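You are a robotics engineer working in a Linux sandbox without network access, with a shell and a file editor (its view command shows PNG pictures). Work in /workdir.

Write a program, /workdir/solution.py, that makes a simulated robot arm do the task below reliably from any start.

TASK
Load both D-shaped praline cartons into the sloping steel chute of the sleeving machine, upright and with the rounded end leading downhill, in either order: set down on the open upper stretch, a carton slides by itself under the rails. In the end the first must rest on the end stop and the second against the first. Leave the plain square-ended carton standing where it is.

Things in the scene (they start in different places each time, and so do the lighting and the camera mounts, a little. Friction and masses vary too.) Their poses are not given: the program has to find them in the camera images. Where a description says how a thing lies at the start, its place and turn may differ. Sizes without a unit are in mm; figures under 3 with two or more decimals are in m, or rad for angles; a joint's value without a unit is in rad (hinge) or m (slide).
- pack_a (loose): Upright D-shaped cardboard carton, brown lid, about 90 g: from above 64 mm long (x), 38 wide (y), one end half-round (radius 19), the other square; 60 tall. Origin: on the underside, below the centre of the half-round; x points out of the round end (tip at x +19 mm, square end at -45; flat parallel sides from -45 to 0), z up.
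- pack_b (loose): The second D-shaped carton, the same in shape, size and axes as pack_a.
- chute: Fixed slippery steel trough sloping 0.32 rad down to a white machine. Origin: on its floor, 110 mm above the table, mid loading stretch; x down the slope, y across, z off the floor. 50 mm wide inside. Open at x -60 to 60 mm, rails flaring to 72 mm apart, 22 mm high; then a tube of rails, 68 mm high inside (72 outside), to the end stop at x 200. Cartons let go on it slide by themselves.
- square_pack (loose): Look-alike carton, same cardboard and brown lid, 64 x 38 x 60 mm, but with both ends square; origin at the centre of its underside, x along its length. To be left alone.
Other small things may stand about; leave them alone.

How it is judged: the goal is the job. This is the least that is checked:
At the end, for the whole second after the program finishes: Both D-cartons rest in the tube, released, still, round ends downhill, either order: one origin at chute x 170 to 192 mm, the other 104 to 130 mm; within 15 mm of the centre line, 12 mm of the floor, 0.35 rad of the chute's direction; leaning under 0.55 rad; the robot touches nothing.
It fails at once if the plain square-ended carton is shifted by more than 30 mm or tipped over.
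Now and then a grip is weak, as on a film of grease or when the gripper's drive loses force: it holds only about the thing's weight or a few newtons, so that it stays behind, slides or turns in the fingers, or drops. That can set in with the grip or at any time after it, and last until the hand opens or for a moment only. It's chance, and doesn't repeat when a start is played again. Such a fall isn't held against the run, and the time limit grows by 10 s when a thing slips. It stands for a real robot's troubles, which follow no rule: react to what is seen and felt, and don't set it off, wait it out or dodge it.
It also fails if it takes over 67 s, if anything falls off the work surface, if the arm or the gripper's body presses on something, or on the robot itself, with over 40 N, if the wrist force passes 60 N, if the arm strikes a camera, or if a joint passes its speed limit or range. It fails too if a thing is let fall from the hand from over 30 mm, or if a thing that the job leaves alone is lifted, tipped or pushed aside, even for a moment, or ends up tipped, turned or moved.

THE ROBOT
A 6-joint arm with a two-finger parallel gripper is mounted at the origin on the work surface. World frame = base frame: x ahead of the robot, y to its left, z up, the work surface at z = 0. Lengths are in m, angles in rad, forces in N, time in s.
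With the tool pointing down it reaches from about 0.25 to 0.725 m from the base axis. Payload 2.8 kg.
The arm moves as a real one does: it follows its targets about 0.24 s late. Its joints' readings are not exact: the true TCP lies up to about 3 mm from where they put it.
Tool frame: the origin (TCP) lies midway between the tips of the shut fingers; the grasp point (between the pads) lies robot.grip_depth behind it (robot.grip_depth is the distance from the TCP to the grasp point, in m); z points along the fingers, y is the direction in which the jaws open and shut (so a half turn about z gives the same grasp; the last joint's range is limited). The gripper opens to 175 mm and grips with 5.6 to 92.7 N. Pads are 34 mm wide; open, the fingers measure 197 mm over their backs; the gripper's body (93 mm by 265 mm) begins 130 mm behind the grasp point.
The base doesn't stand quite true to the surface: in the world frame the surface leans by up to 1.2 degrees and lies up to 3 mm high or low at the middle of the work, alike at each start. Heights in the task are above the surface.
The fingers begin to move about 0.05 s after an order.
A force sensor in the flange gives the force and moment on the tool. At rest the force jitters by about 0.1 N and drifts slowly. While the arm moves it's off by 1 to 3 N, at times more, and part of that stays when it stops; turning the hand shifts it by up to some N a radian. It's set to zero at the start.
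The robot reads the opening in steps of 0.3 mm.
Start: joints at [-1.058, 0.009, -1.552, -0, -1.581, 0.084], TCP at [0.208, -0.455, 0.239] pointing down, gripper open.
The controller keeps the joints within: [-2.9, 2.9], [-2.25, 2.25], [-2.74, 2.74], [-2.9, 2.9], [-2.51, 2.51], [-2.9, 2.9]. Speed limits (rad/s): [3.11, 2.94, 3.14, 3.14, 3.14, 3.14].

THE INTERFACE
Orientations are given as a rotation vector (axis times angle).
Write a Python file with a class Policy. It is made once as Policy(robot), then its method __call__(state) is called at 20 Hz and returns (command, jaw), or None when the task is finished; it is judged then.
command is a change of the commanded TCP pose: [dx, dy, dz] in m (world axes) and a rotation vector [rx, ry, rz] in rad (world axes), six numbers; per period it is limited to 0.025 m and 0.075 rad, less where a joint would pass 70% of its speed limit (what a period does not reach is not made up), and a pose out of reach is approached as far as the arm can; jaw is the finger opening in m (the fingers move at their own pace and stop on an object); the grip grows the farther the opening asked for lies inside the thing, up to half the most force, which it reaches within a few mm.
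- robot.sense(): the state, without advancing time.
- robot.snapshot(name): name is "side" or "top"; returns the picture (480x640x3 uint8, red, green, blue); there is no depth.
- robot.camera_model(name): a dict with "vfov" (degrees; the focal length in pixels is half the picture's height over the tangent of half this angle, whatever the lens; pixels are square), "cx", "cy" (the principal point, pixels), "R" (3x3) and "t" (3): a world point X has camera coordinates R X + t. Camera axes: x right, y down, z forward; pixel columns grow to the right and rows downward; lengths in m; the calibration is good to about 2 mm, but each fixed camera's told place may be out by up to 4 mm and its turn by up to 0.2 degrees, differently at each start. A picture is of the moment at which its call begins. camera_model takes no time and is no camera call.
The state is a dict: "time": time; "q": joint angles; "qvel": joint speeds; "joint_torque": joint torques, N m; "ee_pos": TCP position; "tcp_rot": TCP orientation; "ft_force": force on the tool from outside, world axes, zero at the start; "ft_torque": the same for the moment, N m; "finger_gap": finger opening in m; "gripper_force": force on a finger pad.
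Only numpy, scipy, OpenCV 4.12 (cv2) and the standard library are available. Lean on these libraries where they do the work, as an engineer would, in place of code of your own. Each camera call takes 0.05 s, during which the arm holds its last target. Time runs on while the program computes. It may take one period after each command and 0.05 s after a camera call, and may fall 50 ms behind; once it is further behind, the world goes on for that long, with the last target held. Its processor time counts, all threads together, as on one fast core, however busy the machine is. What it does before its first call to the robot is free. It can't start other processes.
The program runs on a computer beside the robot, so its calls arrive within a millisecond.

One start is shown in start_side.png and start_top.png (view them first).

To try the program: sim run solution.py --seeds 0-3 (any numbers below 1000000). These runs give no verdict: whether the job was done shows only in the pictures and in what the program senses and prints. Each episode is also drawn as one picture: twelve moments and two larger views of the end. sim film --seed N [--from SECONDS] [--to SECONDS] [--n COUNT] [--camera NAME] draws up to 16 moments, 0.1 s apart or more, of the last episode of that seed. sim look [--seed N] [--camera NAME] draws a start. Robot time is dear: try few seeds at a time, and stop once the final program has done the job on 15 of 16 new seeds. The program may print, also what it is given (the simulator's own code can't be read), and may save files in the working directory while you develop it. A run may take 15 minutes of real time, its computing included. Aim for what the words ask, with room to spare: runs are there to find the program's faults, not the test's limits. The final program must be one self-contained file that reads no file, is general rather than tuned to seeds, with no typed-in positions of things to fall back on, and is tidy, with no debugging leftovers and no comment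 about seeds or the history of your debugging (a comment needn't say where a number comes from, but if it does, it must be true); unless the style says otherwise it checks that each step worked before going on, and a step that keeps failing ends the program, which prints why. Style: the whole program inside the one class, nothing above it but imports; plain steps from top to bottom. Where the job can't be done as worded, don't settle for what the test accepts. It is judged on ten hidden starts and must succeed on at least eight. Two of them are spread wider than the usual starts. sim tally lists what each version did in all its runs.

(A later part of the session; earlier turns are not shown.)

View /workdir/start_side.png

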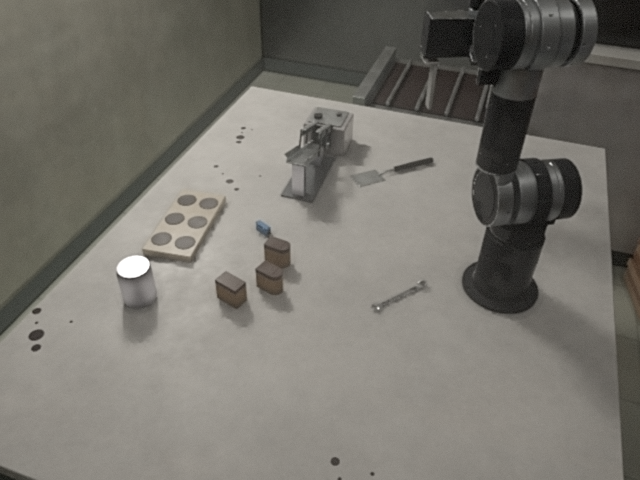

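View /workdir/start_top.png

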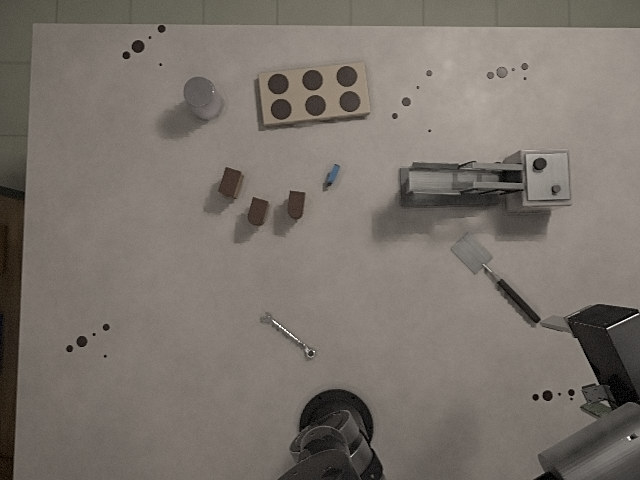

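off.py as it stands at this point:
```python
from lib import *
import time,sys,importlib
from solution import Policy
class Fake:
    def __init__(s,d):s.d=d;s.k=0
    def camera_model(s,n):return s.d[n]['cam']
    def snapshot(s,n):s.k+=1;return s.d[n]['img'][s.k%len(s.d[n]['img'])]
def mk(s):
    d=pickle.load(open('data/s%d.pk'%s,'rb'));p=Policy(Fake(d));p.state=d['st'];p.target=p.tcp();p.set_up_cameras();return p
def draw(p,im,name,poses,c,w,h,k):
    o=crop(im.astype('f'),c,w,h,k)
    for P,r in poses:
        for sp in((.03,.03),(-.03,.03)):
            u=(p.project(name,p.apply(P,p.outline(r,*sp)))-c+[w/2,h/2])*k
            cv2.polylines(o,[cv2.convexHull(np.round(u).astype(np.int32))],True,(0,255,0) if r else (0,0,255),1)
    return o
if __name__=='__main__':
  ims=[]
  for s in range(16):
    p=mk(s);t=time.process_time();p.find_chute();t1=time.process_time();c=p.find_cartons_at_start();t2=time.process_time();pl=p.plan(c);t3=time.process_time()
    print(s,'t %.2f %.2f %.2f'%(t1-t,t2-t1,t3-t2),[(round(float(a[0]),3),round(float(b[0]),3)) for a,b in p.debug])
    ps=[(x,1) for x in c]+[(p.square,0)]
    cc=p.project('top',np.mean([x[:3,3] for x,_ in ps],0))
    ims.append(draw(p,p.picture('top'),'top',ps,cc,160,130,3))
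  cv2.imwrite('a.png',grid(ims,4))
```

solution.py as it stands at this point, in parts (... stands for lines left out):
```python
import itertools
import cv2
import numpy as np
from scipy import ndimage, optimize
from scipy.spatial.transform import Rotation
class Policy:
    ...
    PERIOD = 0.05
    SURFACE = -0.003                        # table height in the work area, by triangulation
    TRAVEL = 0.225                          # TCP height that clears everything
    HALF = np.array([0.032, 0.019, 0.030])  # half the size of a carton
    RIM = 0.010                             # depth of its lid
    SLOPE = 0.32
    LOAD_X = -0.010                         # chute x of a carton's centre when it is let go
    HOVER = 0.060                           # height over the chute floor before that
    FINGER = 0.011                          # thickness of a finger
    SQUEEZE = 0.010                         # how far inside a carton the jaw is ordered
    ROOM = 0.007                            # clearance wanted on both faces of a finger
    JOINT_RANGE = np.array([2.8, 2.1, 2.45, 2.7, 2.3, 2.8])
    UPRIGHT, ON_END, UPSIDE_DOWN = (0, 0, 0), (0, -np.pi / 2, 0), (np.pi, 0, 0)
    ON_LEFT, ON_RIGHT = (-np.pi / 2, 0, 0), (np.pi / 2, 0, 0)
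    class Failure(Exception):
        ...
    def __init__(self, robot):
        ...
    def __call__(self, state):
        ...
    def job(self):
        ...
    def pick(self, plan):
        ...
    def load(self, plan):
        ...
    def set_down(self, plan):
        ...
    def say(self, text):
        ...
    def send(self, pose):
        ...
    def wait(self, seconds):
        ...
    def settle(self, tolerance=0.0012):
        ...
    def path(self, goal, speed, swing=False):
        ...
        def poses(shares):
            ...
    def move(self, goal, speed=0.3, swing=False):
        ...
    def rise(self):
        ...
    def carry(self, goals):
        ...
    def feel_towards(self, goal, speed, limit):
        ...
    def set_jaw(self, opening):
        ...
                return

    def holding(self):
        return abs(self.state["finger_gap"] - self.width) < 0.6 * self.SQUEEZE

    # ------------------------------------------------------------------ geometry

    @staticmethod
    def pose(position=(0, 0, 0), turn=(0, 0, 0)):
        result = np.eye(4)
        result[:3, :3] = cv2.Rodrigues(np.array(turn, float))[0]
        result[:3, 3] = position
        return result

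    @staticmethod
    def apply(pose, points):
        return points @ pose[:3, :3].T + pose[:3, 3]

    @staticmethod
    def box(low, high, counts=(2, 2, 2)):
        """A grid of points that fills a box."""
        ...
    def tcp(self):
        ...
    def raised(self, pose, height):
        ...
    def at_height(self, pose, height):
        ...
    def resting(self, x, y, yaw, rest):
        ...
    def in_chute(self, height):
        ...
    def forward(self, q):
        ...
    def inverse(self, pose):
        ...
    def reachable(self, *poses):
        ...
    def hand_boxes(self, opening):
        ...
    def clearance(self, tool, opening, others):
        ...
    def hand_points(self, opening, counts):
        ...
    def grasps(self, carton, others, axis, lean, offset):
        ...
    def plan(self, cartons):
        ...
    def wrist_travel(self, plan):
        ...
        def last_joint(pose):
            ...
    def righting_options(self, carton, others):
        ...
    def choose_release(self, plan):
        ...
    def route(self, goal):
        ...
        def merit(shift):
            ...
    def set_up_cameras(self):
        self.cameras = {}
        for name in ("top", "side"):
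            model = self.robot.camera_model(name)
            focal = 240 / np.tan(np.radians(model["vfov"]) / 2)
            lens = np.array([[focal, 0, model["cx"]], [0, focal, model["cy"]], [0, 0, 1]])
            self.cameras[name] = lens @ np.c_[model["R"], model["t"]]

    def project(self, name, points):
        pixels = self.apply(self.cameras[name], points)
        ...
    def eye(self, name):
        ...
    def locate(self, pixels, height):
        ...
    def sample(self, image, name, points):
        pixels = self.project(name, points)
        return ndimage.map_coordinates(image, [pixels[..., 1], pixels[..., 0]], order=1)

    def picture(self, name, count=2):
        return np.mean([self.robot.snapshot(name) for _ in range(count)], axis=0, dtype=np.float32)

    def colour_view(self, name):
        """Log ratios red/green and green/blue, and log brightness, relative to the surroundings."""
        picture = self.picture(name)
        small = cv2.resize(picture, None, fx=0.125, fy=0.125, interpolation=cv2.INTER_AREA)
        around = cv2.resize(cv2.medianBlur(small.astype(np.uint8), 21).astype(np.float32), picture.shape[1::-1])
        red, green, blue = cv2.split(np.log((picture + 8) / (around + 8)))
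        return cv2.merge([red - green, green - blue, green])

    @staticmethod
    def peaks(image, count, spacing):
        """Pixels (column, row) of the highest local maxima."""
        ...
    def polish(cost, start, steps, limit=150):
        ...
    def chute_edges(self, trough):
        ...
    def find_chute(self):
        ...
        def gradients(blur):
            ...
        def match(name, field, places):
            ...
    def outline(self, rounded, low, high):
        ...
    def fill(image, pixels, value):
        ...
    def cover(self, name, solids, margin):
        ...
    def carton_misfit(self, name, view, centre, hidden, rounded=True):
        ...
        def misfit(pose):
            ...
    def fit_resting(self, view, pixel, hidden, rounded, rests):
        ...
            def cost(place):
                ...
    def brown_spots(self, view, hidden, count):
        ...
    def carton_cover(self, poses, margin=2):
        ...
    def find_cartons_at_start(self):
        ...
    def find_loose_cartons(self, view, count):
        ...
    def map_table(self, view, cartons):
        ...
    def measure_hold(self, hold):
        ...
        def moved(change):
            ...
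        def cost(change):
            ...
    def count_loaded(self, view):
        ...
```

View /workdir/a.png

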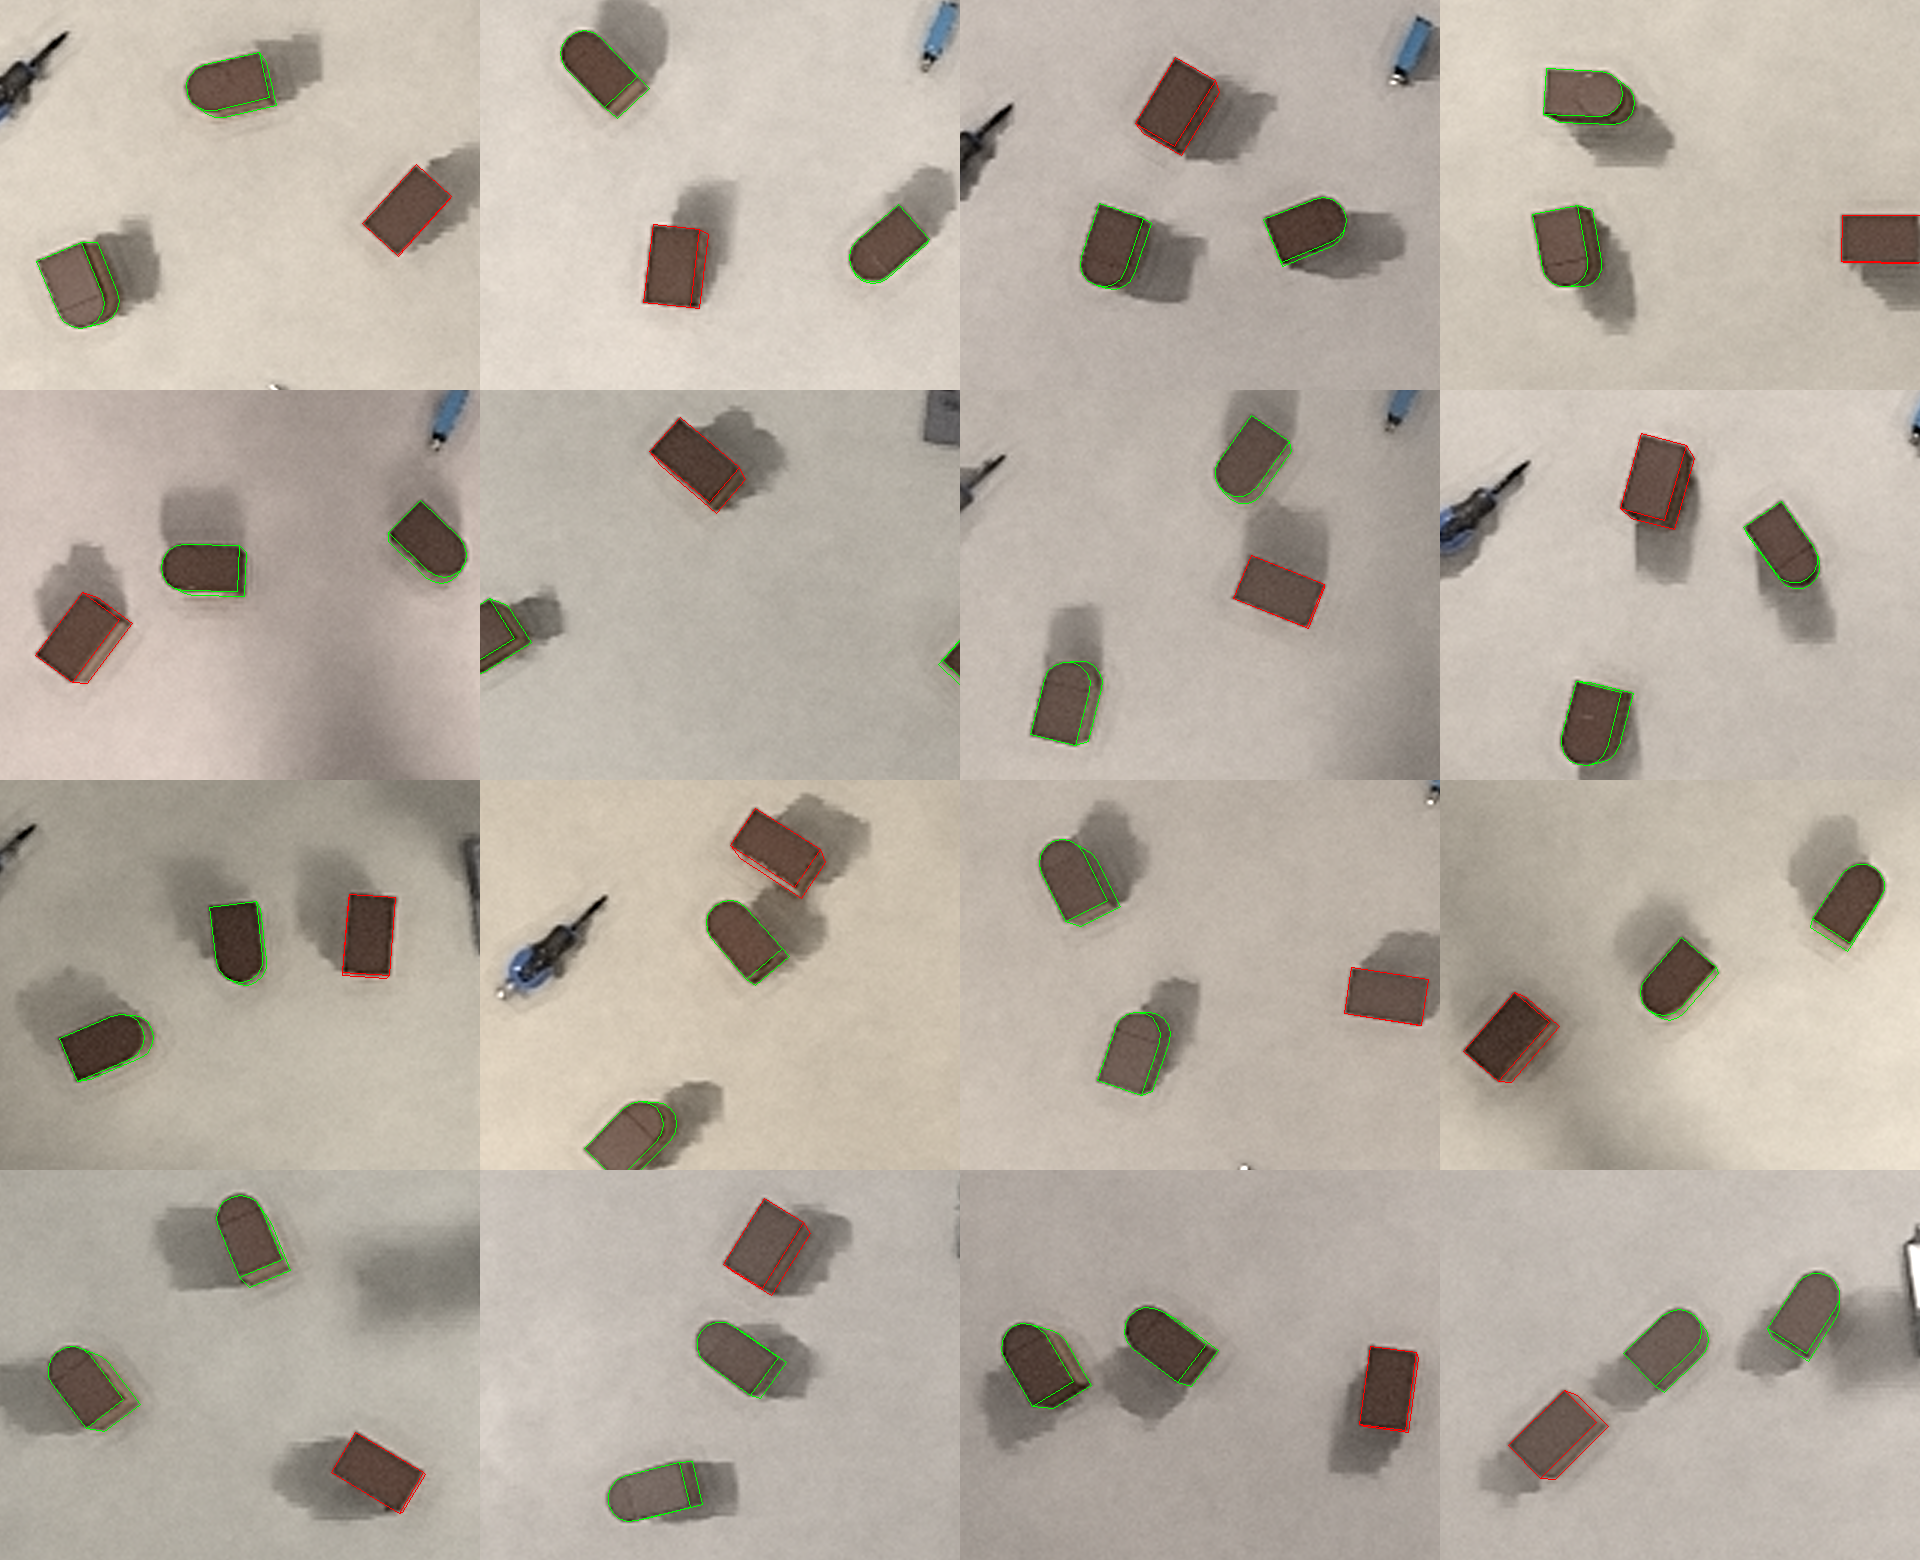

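```bash
cd /workdir; mkdir -p logs; cat > wrap.txt <<'E'

import pickle, os, time
Base=Policy
class Rec:
    def __init__(s,r): s.r=r; s.shots=[]
    def camera_model(s,n): return s.r.camera_model(n)
    def sense(s): return s.r.sense()
    def snapshot(s,n):
        im=s.r.snapshot(n); s.shots.append((n,s.p.state,im)); return im
class Policy(Base):
    def __init__(s,robot):
        super().__init__(Rec(robot)); s.robot.p=s; s.L=[]
    def __call__(s,st):
        r=super().__call__(st); s.L.append((st,s.target,s.jaw))
        if r is None or (st['time']>66 and not hasattr(s,'dumped')):
            s.dumped=1
            name='%d'%(os.getpid())
            pickle.dump(dict(L=s.L,shots=s.robot.shots,cams=s.cameras,chute=s.chute,foot=s.chute_foot,models={n:s.robot.camera_model(n) for n in s.cameras}),open('/workdir/logs/%s.pk'%name,'wb')); print('log',name)
        return r
E
cat > go.sh <<'E'
cat solution.py wrap.txt $2 > dev.py; sim run dev.py --seeds $1 | tee out.txt
python3 - <<'P'
import re,os
for b in re.split(r'\nseed ','\n'+open('out.txt').read())[1:]:
    m=re.findall(r'log (\d+)',b)
    if m: os.rename('logs/%s.pk'%m[-1],'logs/s%s.pk'%re.match(r'\d+',b).group())
P
E
time bash go.sh 0-2
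```

```text
seed 0: ran (20.22 s, 1.18 s of it while the program computed)
  peaks (forces smoothed over 0.04 s; joint_speed as a share of its limit): {'wrist_N': 6.16, 'joint_speed': 0.37}
  printed:
      0.0 s  chute at [ 0.603 -0.1  ], heading 4.80
      0.0 s  taking the carton at [0.367 0.332] to the chute, 16 mm of room
     11.9 s  carton off by [ 6.  3. -7.] mm, 0.04 rad in the hand (0.32)
    lid 0.24146649
    lid 0.08274504
     18.8 s  2 of 2 cartons in the tube
    log 8414
seed 1: ran (19.82 s, 1.12 s of it while the program computed)
  peaks (forces smoothed over 0.04 s; joint_speed as a share of its limit): {'wrist_N': 2.86, 'joint_speed': 0.3}
  printed:
      0.0 s  chute at [ 0.66 -0.21], heading 4.98
      0.0 s  taking the carton at [0.596 0.301] to the chute, 16 mm of room
     12.0 s  carton off by [ -1.  -1. -12.] mm, 0.05 rad in the hand (0.23)
     15.3 s  did not feel the chute's floor
    lid 0.25047904
    lid 0.16433692
     18.4 s  2 of 2 cartons in the tube
    log 8413
seed 2: ran (19.46 s, 1.06 s of it while the program computed)
  peaks (forces smoothed over 0.04 s; joint_speed as a share of its limit): {'wrist_N': 2.93, 'joint_speed': 0.33}
  printed:
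      0.0 s  chute at [ 0.635 -0.169], heading 4.88
      0.0 s  taking the carton at [0.479 0.099] to the chute, 16 mm of room
     11.0 s  carton off by [-1.  5. -3.] mm, 0.00 rad in the hand (0.31)
    lid 0.2455748
    lid 0.16558786
     18.1 s  2 of 2 cartons in the tube
    log 8411
seed 0 drawn, picture: /workdir/pics/film_22_0.png
seed 1 drawn, picture: /workdir/pics/film_22_1.png
seed 2 drawn, picture: /workdir/pics/film_22_2.png
3 run

real	0m16.708s
user	0m0.042s
sys	0m0.019s
```

View /workdir/pics/film_22_1.png

```bash
cd /workdir; cat > shots.py <<'E'
from off import *
def lg(s):
    d=pickle.load(open('logs/s%d.pk'%s,'rb'));p=Policy(None);p.cameras=d['cams'];p.chute=d['chute'];p.chute_foot=d['foot'];return d,p
if __name__=='__main__':
  ims=[]
  for s in map(int,sys.argv[1:]):
    d,p=lg(s);seen=set()
    for n,st,im in d['shots']:
        if st['time']==0 or (n,st['time']) in seen:continue
        seen.add((n,st['time']))
        near=np.linalg.norm(st['ee_pos']-p.chute[:3,3])<.2
        ims.append(crop(im.astype('f'),p.project(n,st['ee_pos']-[0,0,.03] if near else p.apply(p.chute,np.array([.09,0,.04]))),120,100,5))
  cv2.imwrite('a.png',grid(ims,3))
E
python3 shots.py 0 1 2; python3 - <<'E'
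from shots import *
d,p=lg(0)
for st,T,j in d['L']:
    if 5.5<st['time']<8 or 13.5<st['time']<16.5: print('%.2f'%st['time'],p.apply(np.linalg.inv(p.chute),st['ee_pos'])*1e3,'%.1f %.1f'%(st['ee_pos'][2]*1e3,T[2,3]*1e3),st['ft_force'],'%.1f %.1f'%(st['finger_gap']*1e3,st['gripper_force']))
E
```

View /workdir/a.png

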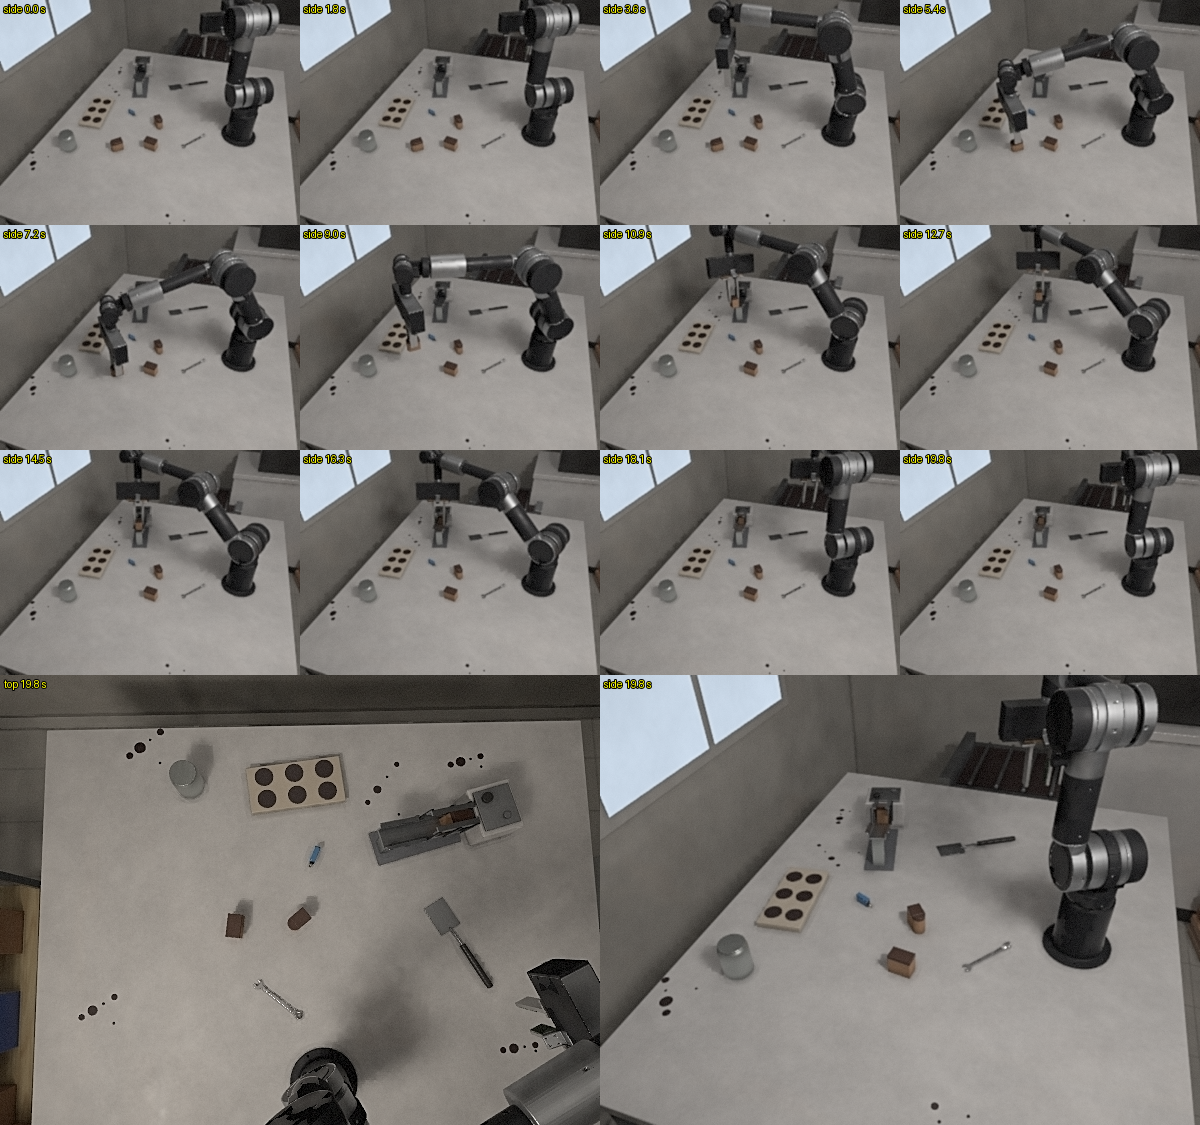

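```text
5.53 [-420.6 -196.6 -165.2] 82.5 81.7 [-9.6 -6.6  0.3] 69.9 0.0
5.58 [-420.6 -196.6 -165.2] 82.5 81.0 [-9.5 -6.3 -0.1] 69.9 0.0
5.62 [-420.5 -196.6 -165.3] 82.4 80.0 [-9.7 -6.1  0.4] 69.9 0.0
5.67 [-420.5 -196.6 -165.4] 82.3 78.6 [-9.2 -6.3  0.5] 69.9 0.0
5.72 [-420.4 -196.6 -165.7] 82.0 76.9 [-9.3 -6.6  0.7] 69.9 0.0
5.78 [-420.3 -196.5 -166.1] 81.5 74.8 [-9.5 -6.5  0.8] 69.9 0.0
5.83 [-420.1 -196.5 -166.8] 80.8 72.4 [-9.5 -6.4  0.4] 69.9 0.0
5.88 [-419.7 -196.5 -167.7] 79.8 70.0 [-9.3 -6.6  0.8] 69.9 0.0
5.92 [-419.3 -196.5 -168.9] 78.5 67.7 [-9.1 -6.3  1. ] 69.9 0.0
5.97 [-418.7 -196.5 -170.4] 77.0 65.3 [-9.4 -6.5  0.9] 69.9 0.0
6.03 [-418.1 -196.5 -172.2] 75.1 62.9 [-9.6 -5.8  0.8] 69.9 0.0
6.08 [-417.5 -196.5 -174.1] 73.1 60.5 [-9.6 -5.8  0.5] 69.9 0.0
6.12 [-416.7 -196.5 -176.1] 70.9 58.1 [-9.7 -6.   0.2] 69.9 0.0
6.17 [-416.  -196.6 -178.2] 68.7 55.7 [-9.8 -6.4  1. ] 69.9 0.0
6.22 [-415.3 -196.6 -180.4] 66.4 53.3 [-10.   -7.    0.2] 69.9 0.0
6.28 [-414.6 -196.6 -182.5] 64.1 50.9 [-10.   -6.2   0.3] 69.9 0.0
6.33 [-413.9 -196.6 -184.8] 61.8 48.5 [-10.   -6.6   1. ] 69.9 0.0
6.38 [-413.1 -196.6 -187. ] 59.5 46.1 [-9.1 -6.2 -0.1] 69.9 0.0
6.42 [-412.4 -196.6 -189.2] 57.1 43.7 [-10.2  -6.4  -0.2] 69.9 0.0
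6.47 [-411.7 -196.5 -191.4] 54.8 41.3 [-10.   -5.9   0.7] 69.9 0.0
6.53 [-410.9 -196.5 -193.7] 52.4 39.0 [-10.   -6.8  -0.1] 69.9 0.0
6.58 [-410.2 -196.5 -195.9] 50.0 36.6 [-10.1  -6.4   0.1] 69.9 0.0
6.62 [-409.5 -196.5 -198.2] 47.7 34.2 [-10.1  -6.2   0.4] 69.9 0.0
6.67 [-408.7 -196.5 -200.5] 45.3 32.1 [-9.5 -6.2  0.6] 69.9 0.0
6.72 [-408.  -196.5 -202.7] 42.9 30.4 [-9.  -6.3  0.5] 69.9 0.0
6.78 [-407.2 -196.5 -205. ] 40.5 29.0 [-9.8 -6.5  0.1] 69.9 0.0
6.83 [-406.5 -196.5 -207.2] 38.2 28.0 [-9.1 -6.3  0.2] 69.9 0.0
6.88 [-405.8 -196.6 -209.2] 36.1 27.3 [-9.5 -6.3  0.5] 69.9 0.0
6.92 [-405.1 -196.6 -211. ] 34.1 27.0 [-10.   -5.8   0.4] 69.9 0.0
6.97 [-404.6 -196.6 -212.6] 32.4 27.0 [-9.6 -6.2  0.3] 69.9 0.0
7.03 [-404.1 -196.6 -214. ] 31.0 27.0 [-9.5 -6.5 -0.2] 69.9 0.0
7.08 [-403.8 -196.6 -215. ] 29.9 27.0 [-9.6 -6.2  0.2] 69.9 0.0
7.12 [-403.5 -196.6 -215.8] 29.1 27.0 [-9.9 -6.3  0.4] 69.9 0.0
7.17 [-403.4 -196.6 -216.3] 28.6 27.0 [-9.9 -5.8  0.1] 69.9 0.0
7.22 [-403.3 -196.6 -216.6] 28.2 27.0 [-9.6 -6.   0.2] 69.9 0.0
7.28 [-403.3 -196.5 -216.9] 28.0 27.0 [-9.4 -6.1 -0.2] 69.9 0.0
7.33 [-403.3 -196.5 -217. ] 27.8 27.0 [-9.2 -6.1  0.3] 69.9 0.0
7.38 [-403.2 -196.5 -217.2] 27.7 27.0 [-9.  -6.2  0. ] 64.6 0.0
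7.42 [-403.2 -196.5 -217.3] 27.6 27.0 [-9.6 -6.2 -0.2] 54.5 0.0
7.47 [-403.2 -196.5 -217.3] 27.5 27.0 [-9.3 -6.2 -0.1] 42.5 0.0
7.53 [-403.2 -196.5 -217.3] 27.5 27.0 [-9.4 -5.7  1.7] 37.8 46.2
7.58 [-403.2 -196.5 -217.3] 27.5 28.8 [-9.5 -5.7  1.8] 37.8 46.2
7.62 [-403.2 -196.5 -217.3] 27.5 32.3 [-9.6 -5.7  1.4] 37.8 46.2
7.67 [-403.2 -196.5 -217.3] 27.5 37.6 [-9.5 -5.8  1.8] 37.8 46.2
7.72 [-403.2 -196.5 -217.3] 27.5 44.7 [-9.7 -5.9  1.8] 37.8 46.2
7.78 [-403.1 -196.5 -217.3] 27.5 53.5 [-8.1 -4.8 -0.7] 37.8 46.2
7.83 [-402.4 -197.7 -216.3] 28.3 64.1 [-9.4 -6.  -3.3] 37.8 46.2
7.88 [-402.5 -198.6 -213.3] 31.1 76.5 [-9.8 -5.9 -3.2] 37.8 46.2
7.92 [-404.1 -198.6 -208.3] 36.4 88.9 [-10.1  -5.4  -2.6] 37.8 46.2
7.97 [-406.9 -198.1 -201.4] 43.8 101.2 [-10.4  -6.6  -3.2] 37.8 46.2
13.53 [-18.6  -3.4  45.8] 156.4 155.5 [ -6.  -14.6  -2.5] 37.8 46.2
13.57 [-18.6  -3.4  45.7] 156.2 155.5 [ -6.  -14.7  -2.9] 37.8 46.2
13.62 [-18.6  -3.4  45.6] 156.1 155.5 [ -6.1 -14.7  -2.8] 37.8 46.2
13.68 [-18.6  -3.4  45.5] 156.0 155.3 [ -6.  -14.5  -2.7] 37.8 46.2
13.72 [-18.6  -3.4  45.4] 156.0 155.1 [ -6.4 -14.8  -2.7] 37.8 46.2
13.78 [-18.6  -3.4  45.3] 155.9 154.7 [ -6.  -14.7  -2.6] 37.8 46.2
13.82 [-18.6  -3.4  45.3] 155.8 154.3 [ -6.  -14.7  -2.6] 37.8 46.2
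13.88 [-18.6  -3.4  45.1] 155.7 153.9 [ -6.1 -14.5  -2.5] 37.8 46.1
13.93 [-18.6  -3.4  44.9] 155.5 153.3 [ -5.9 -14.9  -2.3] 37.8 46.2
13.97 [-18.6  -3.4  44.7] 155.3 152.8 [ -6.5 -14.6  -2. ] 37.8 46.2
14.03 [-18.6  -3.4  44.4] 155.0 152.2 [ -6.1 -14.6  -2.6] 37.8 46.2
14.07 [-18.6  -3.4  44. ] 154.6 151.7 [ -5.7 -14.4  -2.4] 37.8 46.2
14.12 [-18.6  -3.4  43.5] 154.1 151.1 [ -6.  -14.4  -2.6] 37.8 46.2
14.18 [-18.6  -3.4  43. ] 153.7 150.5 [ -6.  -14.3  -2.5] 37.8 46.2
14.22 [-18.6  -3.4  42.5] 153.2 150.0 [ -5.8 -14.2  -2.6] 37.8 46.2
14.28 [-18.6  -3.5  42. ] 152.7 149.4 [ -5.8 -14.8  -2.6] 37.8 46.2
14.32 [-18.6  -3.4  41.4] 152.1 148.9 [ -5.7 -14.5  -2.8] 37.8 46.2
14.38 [-18.6  -3.5  40.8] 151.6 148.3 [ -5.8 -14.9  -2.4] 37.8 46.2
14.43 [-18.5  -3.5  40.3] 151.1 147.8 [ -5.8 -14.8  -2.9] 37.8 46.2
14.47 [-18.5  -3.5  39.7] 150.5 147.2 [ -5.6 -14.8  -2.5] 37.8 46.2
14.53 [-18.5  -3.5  39.1] 150.0 146.7 [ -5.8 -14.7  -2.3] 37.8 46.2
14.57 [-18.5  -3.5  38.6] 149.4 146.1 [ -5.8 -14.9  -2.4] 37.8 46.2
14.62 [-18.5  -3.5  38. ] 148.9 145.6 [ -5.8 -15.1  -3. ] 37.8 46.2
14.68 [-18.5  -3.5  37.4] 148.3 145.0 [ -5.6 -14.6  -3. ] 37.8 46.2
14.72 [-18.5  -3.5  36.8] 147.8 144.5 [ -5.9 -14.9  -2.8] 37.8 46.2
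14.78 [-18.5  -3.5  36.3] 147.2 143.9 [ -5.5 -14.7  -2.6] 37.8 46.2
14.82 [-18.5  -3.5  35.7] 146.7 143.4 [ -5.9 -14.5  -2.6] 37.8 46.2
14.88 [-18.4  -3.5  35.2] 146.2 147.2 [ -5.9 -17.6   2.6] 37.8 46.1
14.93 [-18.4  -3.4  35.1] 146.1 147.2 [ -6.1 -17.7   4.7] 37.8 46.1
14.97 [-18.4  -3.4  35.2] 146.2 147.2 [ -6.5 -16.5   2.6] 37.8 46.1
15.03 [-18.4  -3.3  35.2] 146.2 147.2 [ -5.7 -15.   -1.5] 43.2 0.0
15.07 [-18.5  -3.3  35.2] 146.2 147.2 [ -5.7 -14.7  -1.6] 51.3 0.0
15.12 [-18.5  -3.3  35.2] 146.2 147.2 [ -5.9 -14.6  -1.6] 54.2 0.0
15.18 [-18.5  -3.3  35.2] 146.2 147.2 [ -5.7 -14.6  -1.3] 55.4 0.0
15.22 [-18.5  -3.3  35.2] 146.2 147.2 [ -5.8 -14.6  -1.1] 55.8 0.0
15.28 [-18.5  -3.3  35.2] 146.2 147.2 [ -5.6 -14.8  -1.4] 56.1 0.0
15.32 [-18.5  -3.3  35.2] 146.2 147.2 [ -5.7 -14.7  -1.5] 56.1 0.0
15.38 [-18.5  -3.3  35.3] 146.3 147.2 [ -5.6 -14.8  -1.6] 56.1 0.0
15.43 [-18.6  -3.4  35.5] 146.5 147.2 [ -5.5 -14.7  -1.4] 56.1 0.0
15.47 [-18.7  -3.4  35.7] 146.8 147.2 [ -5.8 -14.8  -1.8] 56.1 0.0
15.53 [-18.7  -3.4  35.9] 147.0 147.2 [ -6.  -14.8  -1.8] 56.1 0.0
15.57 [-18.8  -3.3  36.1] 147.2 147.2 [ -5.9 -15.   -1.3] 56.1 0.0
15.62 [-18.8  -3.3  36.2] 147.3 147.2 [ -5.4 -14.5  -1.8] 56.1 0.0
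15.68 [-18.8  -3.3  36.3] 147.4 147.2 [ -5.3 -14.8  -1.6] 56.1 0.0
15.72 [-18.9  -3.3  36.4] 147.5 151.5 [ -5.6 -14.8  -1.7] 56.1 0.0
15.78 [-18.9  -3.4  36.4] 147.5 160.0 [ -5.6 -14.6  -2.2] 56.1 0.0
15.82 [-19.   -3.5  36.7] 147.8 172.9 [ -5.6 -14.6  -2.7] 56.1 0.0
15.88 [-19.5  -3.7  37.9] 149.1 181.4 [ -5.6 -14.5  -3.3] 56.1 0.0
15.93 [-20.3  -3.8  40.9] 152.2 185.7 [ -5.4 -13.4  -4.9] 56.1 0.0
15.97 [-21.   -3.6  46.3] 157.5 190.1 [ -5.9 -13.2  -3.7] 56.1 0.0
16.02 [-21.2  -3.   53.2] 164.1 198.8 [ -5.3 -15.2  -2.1] 56.1 0.0
16.07 [-21.3  -2.4  60.2] 170.9 211.9 [ -4.9 -14.9  -1.4] 56.1 0.0
16.12 [-21.6  -2.3  66.8] 177.2 220.6 [ -5.  -14.8  -2.8] 56.1 0.0
16.18 [-22.4  -2.6  73.5] 183.8 225.0 [ -5.9 -14.8  -2.7] 56.1 0.0
16.23 [-23.9  -2.9  80.8] 191.2 225.1 [ -5.3 -14.9  -3. ] 56.1 0.0
16.27 [-25.6  -2.8  88.6] 199.2 225.3 [ -5.4 -15.2  -2.1] 56.1 0.0
16.32 [-27.2  -2.6  95.6] 206.3 225.6 [ -5.1 -14.5  -0.7] 56.1 0.0
16.38 [-28.2  -2.7 101.1] 211.8 226.0 [ -5.9 -14.9  -0.9] 56.1 0.0
16.43 [-28.2  -3.4 104.9] 215.4 226.5 [ -5.9 -14.5  -1.1] 56.1 0.0
16.48 [-27.1  -4.7 107.8] 217.9 227.0 [ -5.3 -13.1  -1.7] 56.1 0.0
```

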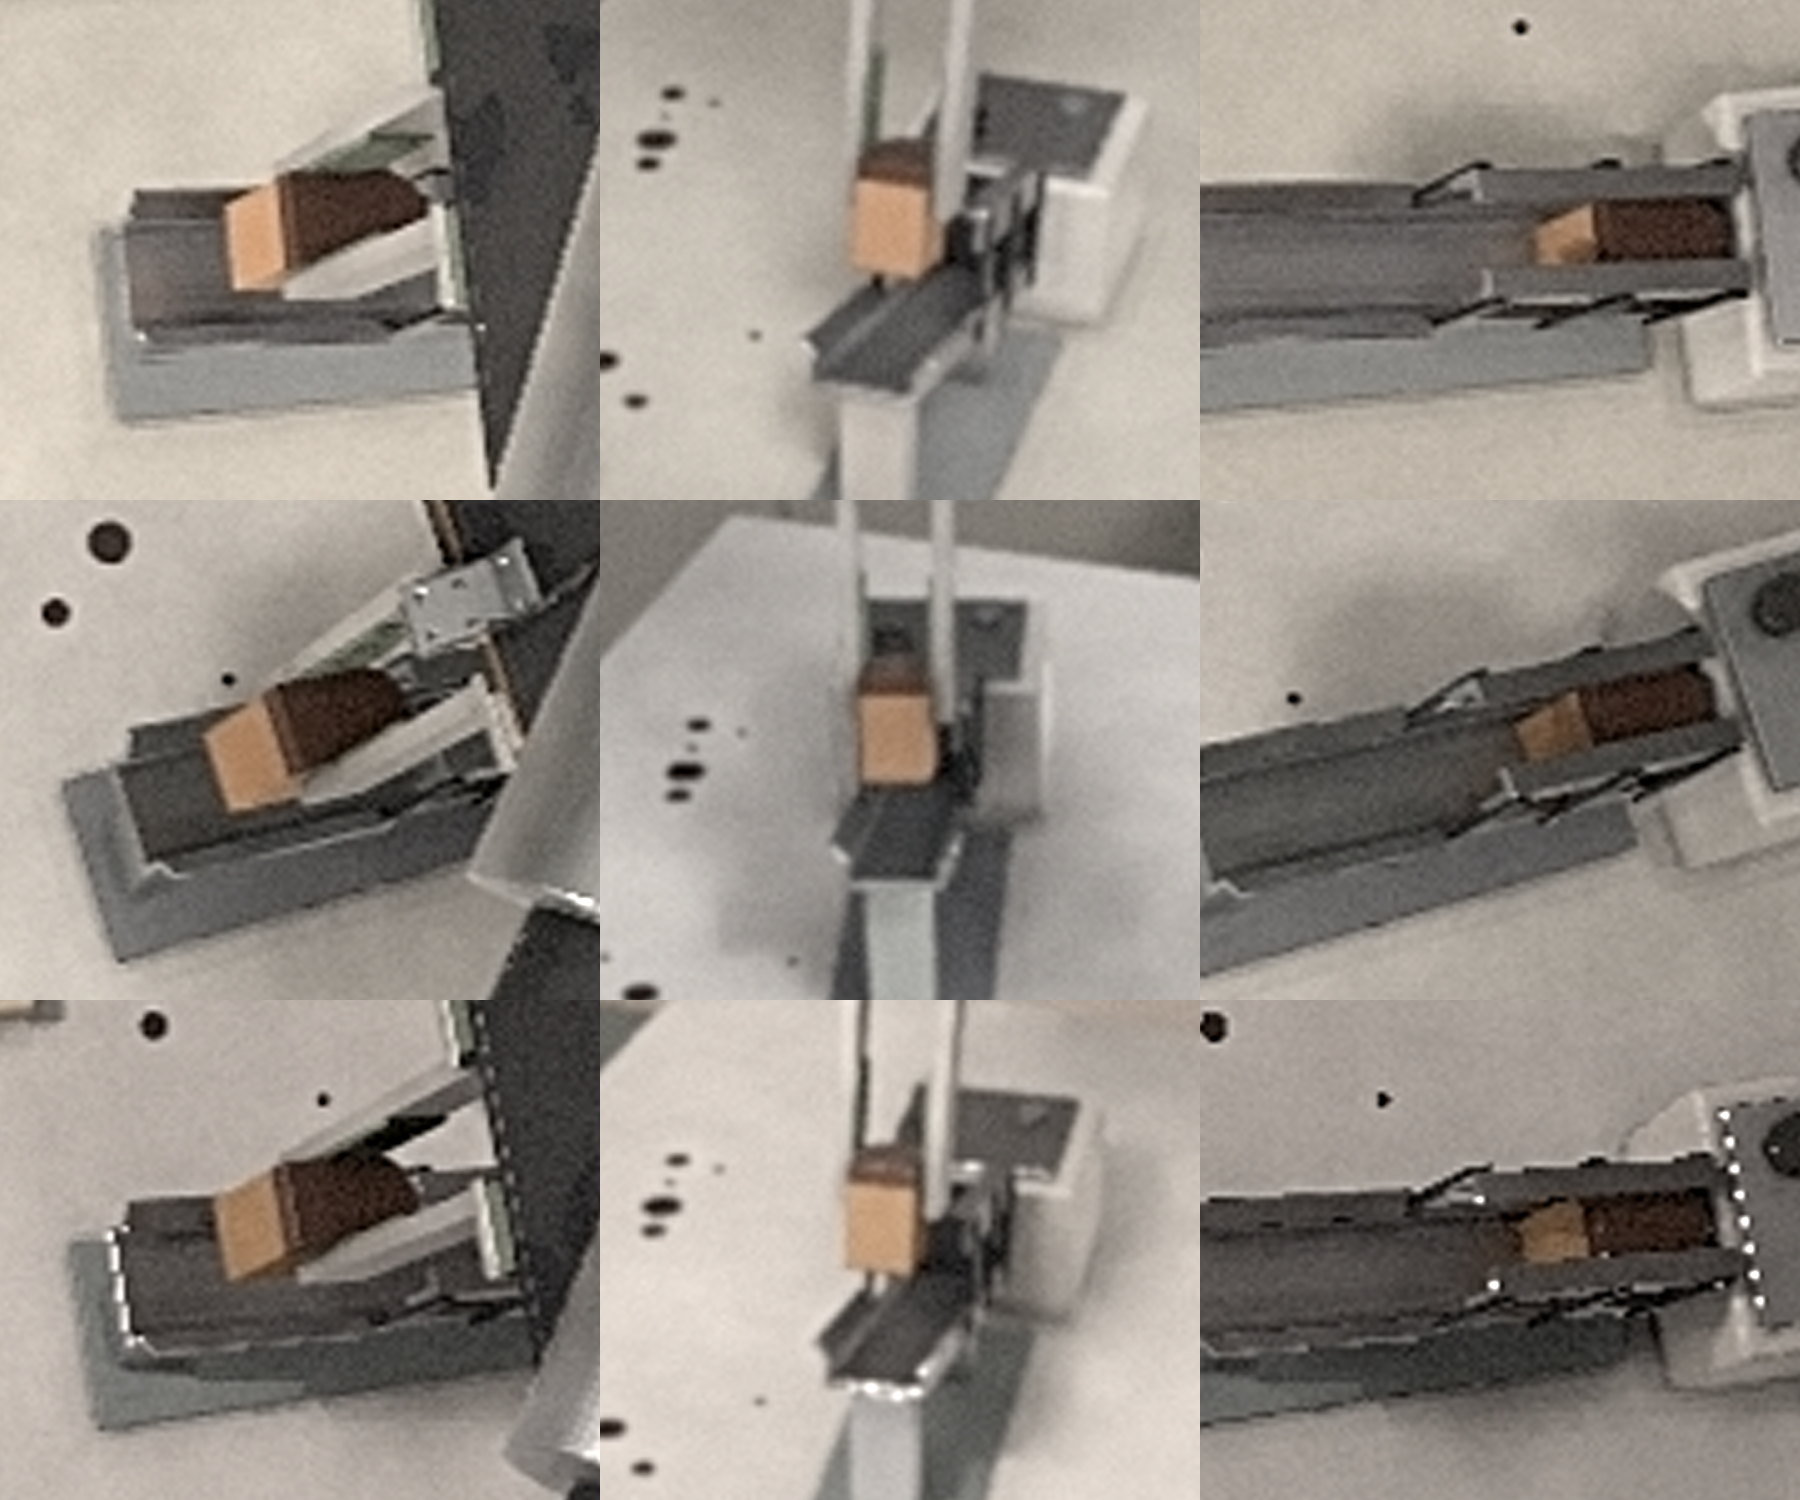

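```bash
cd /workdir; cat > hold.py <<'E'
from shots import *
class Rp:
    def __init__(s,sh):s.sh=sh;s.k=0
    def snapshot(s,n):
        c=[im for m,_,im in s.sh if m==n];s.k+=1;return c[s.k%len(c)]
ims=[]
for s in map(int,sys.argv[1:]):
    d,p=lg(s)
    for t in sorted({st['time'] for n,st,im in d['shots'] if n=='side' and st['time']>0}):
        sh=[x for x in d['shots'] if x[1]['time']==t];p.state=sh[0][1];p.robot=Rp(sh);p.width=.038
        if np.linalg.norm(p.state['ee_pos']-p.chute[:3,3])>.2:continue
        hold=np.linalg.inv(p.in_chute(p.HOVER))@[T for st,T,j in d['L'] if st['time']<t][-1]
        h=p.measure_hold(hold);P=p.tcp()@np.linalg.inv(h)
        for n in p.cameras:
            v=p.colour_view(n);c=p.project(n,P[:3,3])
            ims.append(draw(p,p.picture(n),n,[(P,1)],c,60,60,5));ims+=[draw(p,np.dstack([v[...,i]*200+40]*3),n,[(P,1)],c,60,60,5) for i in(0,1)]
cv2.imwrite('a.png',grid(ims,6))
E
python3 hold.py 0 1 2
```

View /workdir/a.png

```text
 11.9 s  carton off by [ 6.  3. -7.] mm, 0.04 rad in the hand (0.32)
 12.0 s  carton off by [ -1.  -1. -12.] mm, 0.05 rad in the hand (0.23)
 11.0 s  carton off by [-1.  5. -3.] mm, 0.00 rad in the hand (0.31)
```

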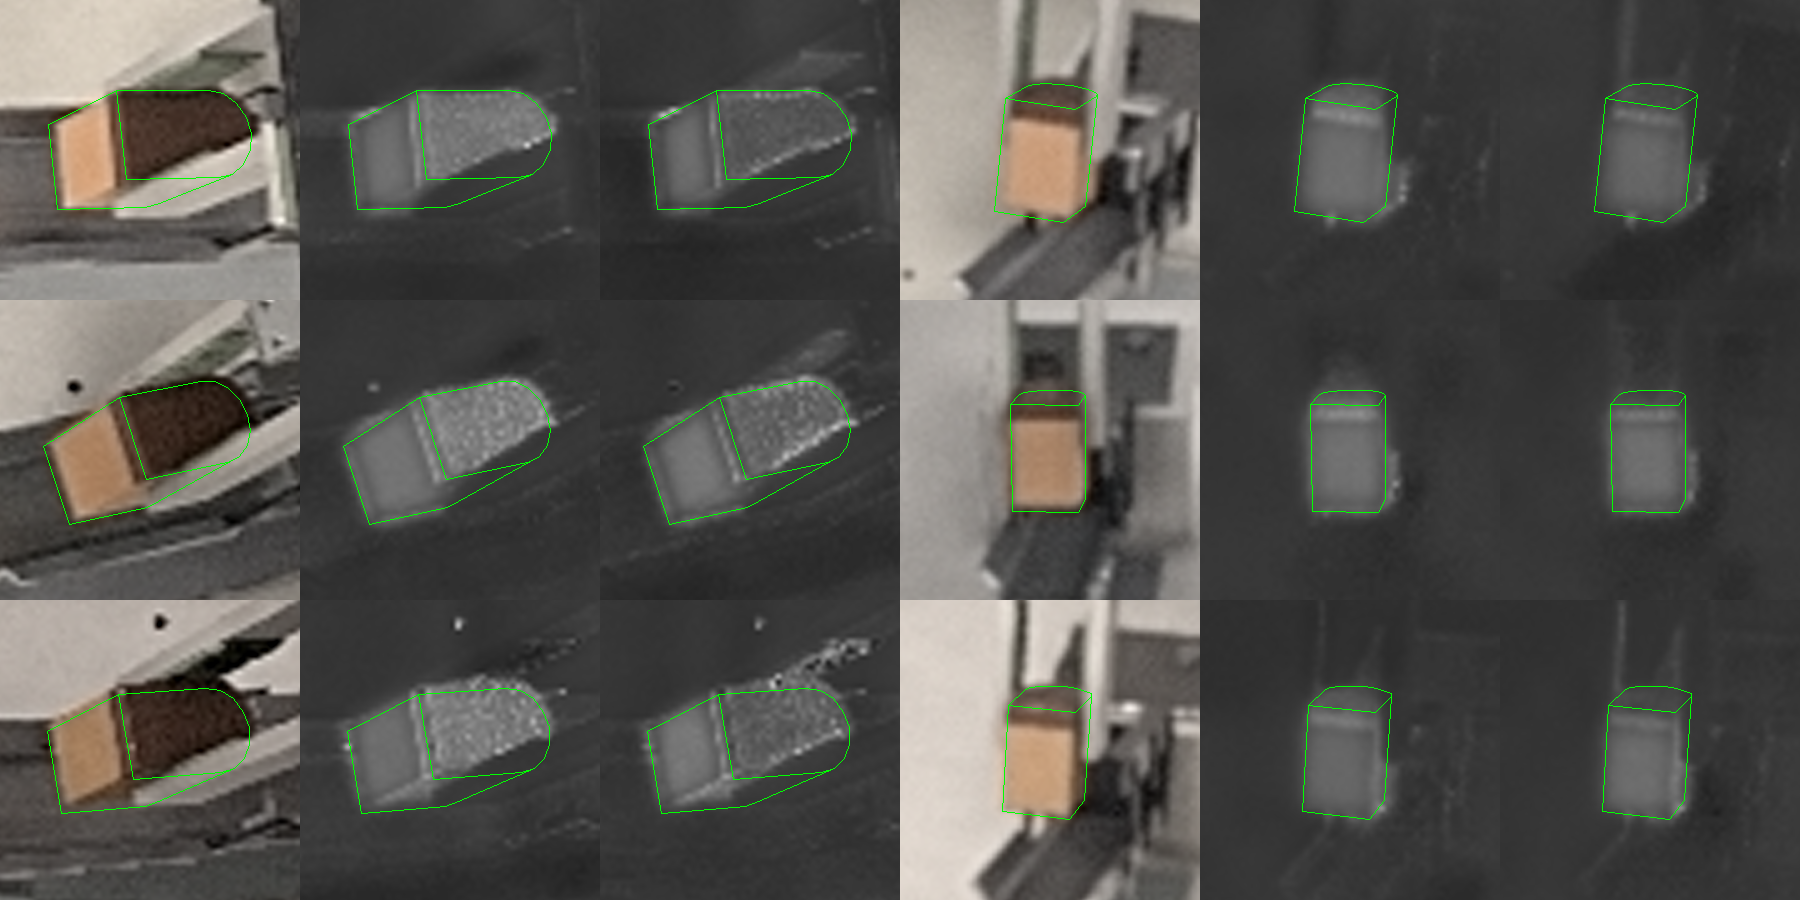

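```bash
cd /workdir; python3 - <<'E'
import re
s=open('solution.py').read()
a=s.index('    def colour_view');b=s.index('    @staticmethod\n    def peaks')
s=s[:a]+'''    def colour_view(self, name):
        """Red minus green, green minus blue, and green, all relative to the bare table."""
        red, green, blue = cv2.split(self.picture(name) / self.white[name])
        return cv2.merge([red - green, green - blue, green])

'''+s[b:]
s=s.replace('''        self.cameras = {}
''','''        """Projection matrices, and the table's colour across each picture."""
        self.cameras, self.white = {}, {}
''').replace('''np.c_[model["R"], model["t"]]
''','''np.c_[model["R"], model["t"]]
            small = cv2.resize(self.robot.snapshot(name), (80, 60), interpolation=cv2.INTER_AREA)
            self.white[name] = cv2.resize(cv2.medianBlur(small, 21).astype(np.float32), (640, 480)) + 1
''')
open('solution.py','w').write(s)
E
sed -i 's/cams=s.cameras,/cams=s.cameras,white=s.white,/' wrap.txt
python3 - <<'E'
from off import *
np.set_printoptions(precision=3)
import io,contextlib
for s in range(16):
    p=mk(s)
    with contextlib.redirect_stdout(io.StringIO()):p.find_chute()
    try:c=p.find_cartons_at_start()
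    except Exception as e:print(s,e);continue
    o=[]
    for n in p.cameras:
        v=p.colour_view(n);P=c[0]
        o.append(np.array([p.sample(v[...,i],n,p.apply(P,p.box((-.02,-.01,.03),(.015,.01,.03),(5,5,1)))).mean() for i in range(3)]))
    o.append(np.array([p.sample(v[...,i],n,p.apply(P,p.box((-.01,-.005,-.015),(.01,.005,-.015),(5,5,1)))).mean() for i in range(3)]))
    print(s,*o,[(round(float(a[0]),3),round(float(b[0]),3)) for a,b in p.debug])
E
```

```text
0 [0.078 0.017 0.507] [0.098 0.03  0.395] [0.157 0.114 0.718] [(0.103, 0.126), (0.084, 0.107), (0.107, 0.085)]
1 [0.098 0.039 0.352] [0.084 0.035 0.366] [0.147 0.108 0.647] [(0.054, 0.076), (0.052, 0.072), (0.071, 0.049)]
2 [0.098 0.039 0.356] [0.102 0.042 0.355] [0.116 0.091 0.514] [(0.065, 0.09), (0.065, 0.085), (0.09, 0.064)]
3 [0.08  0.019 0.477] [0.094 0.031 0.395] [0.083 0.042 0.35 ] [(0.094, 0.126), (0.076, 0.103), (0.106, 0.089)]
4 [0.084 0.041 0.383] [0.067 0.03  0.452] [0.073 0.052 0.463] [(0.071, 0.098), (0.064, 0.089), (0.071, 0.049)]
5 [0.078 0.025 0.407] [0.094 0.034 0.356] [0.093 0.044 0.373] [(0.066, 0.109), (0.075, 0.09), (0.103, 0.082)]
6 [0.072 0.028 0.447] [0.086 0.034 0.381] [0.071 0.06  0.389] [(0.057, 0.08), (0.115, 0.129), (0.118, 0.096)]
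7 [0.095 0.03  0.378] [0.073 0.026 0.417] [0.077 0.068 0.443] [(0.064, 0.099), (0.078, 0.095), (0.103, 0.078)]
8 [0.095 0.029 0.325] [0.061 0.016 0.485] [0.082 0.06  0.511] [(0.1, 0.117), (0.085, 0.099), (0.119, 0.101)]
9 [0.08  0.016 0.48 ] [0.074 0.022 0.498] [0.076 0.037 0.546] [(0.118, 0.156), (0.125, 0.155), (0.193, 0.163)]
10 [0.065 0.019 0.507] [0.049 0.017 0.604] [0.056 0.04  0.67 ] [(0.106, 0.131), (0.088, 0.112), (0.135, 0.108)]
11 [0.093 0.032 0.354] [0.057 0.021 0.509] [0.072 0.046 0.528] [(0.088, 0.105), (0.074, 0.091), (0.119, 0.089)]
12 [0.105 0.026 0.436] [0.077 0.02  0.482] [0.078 0.056 0.369] [(0.097, 0.127), (0.104, 0.12), (0.098, 0.084)]
13 [0.067 0.024 0.483] [0.089 0.035 0.367] [0.115 0.094 0.561] [(0.098, 0.117), (0.129, 0.14), (0.128, 0.1)]
14 [0.088 0.034 0.373] [0.051 0.02  0.54 ] [0.072 0.054 0.305] [(0.069, 0.118), (0.078, 0.111), (0.089, 0.066)]
15 [0.062 0.025 0.511] [0.044 0.013 0.648] [0.083 0.067 0.357] [(0.115, 0.136), (0.106, 0.119), (0.117, 0.083)]
```

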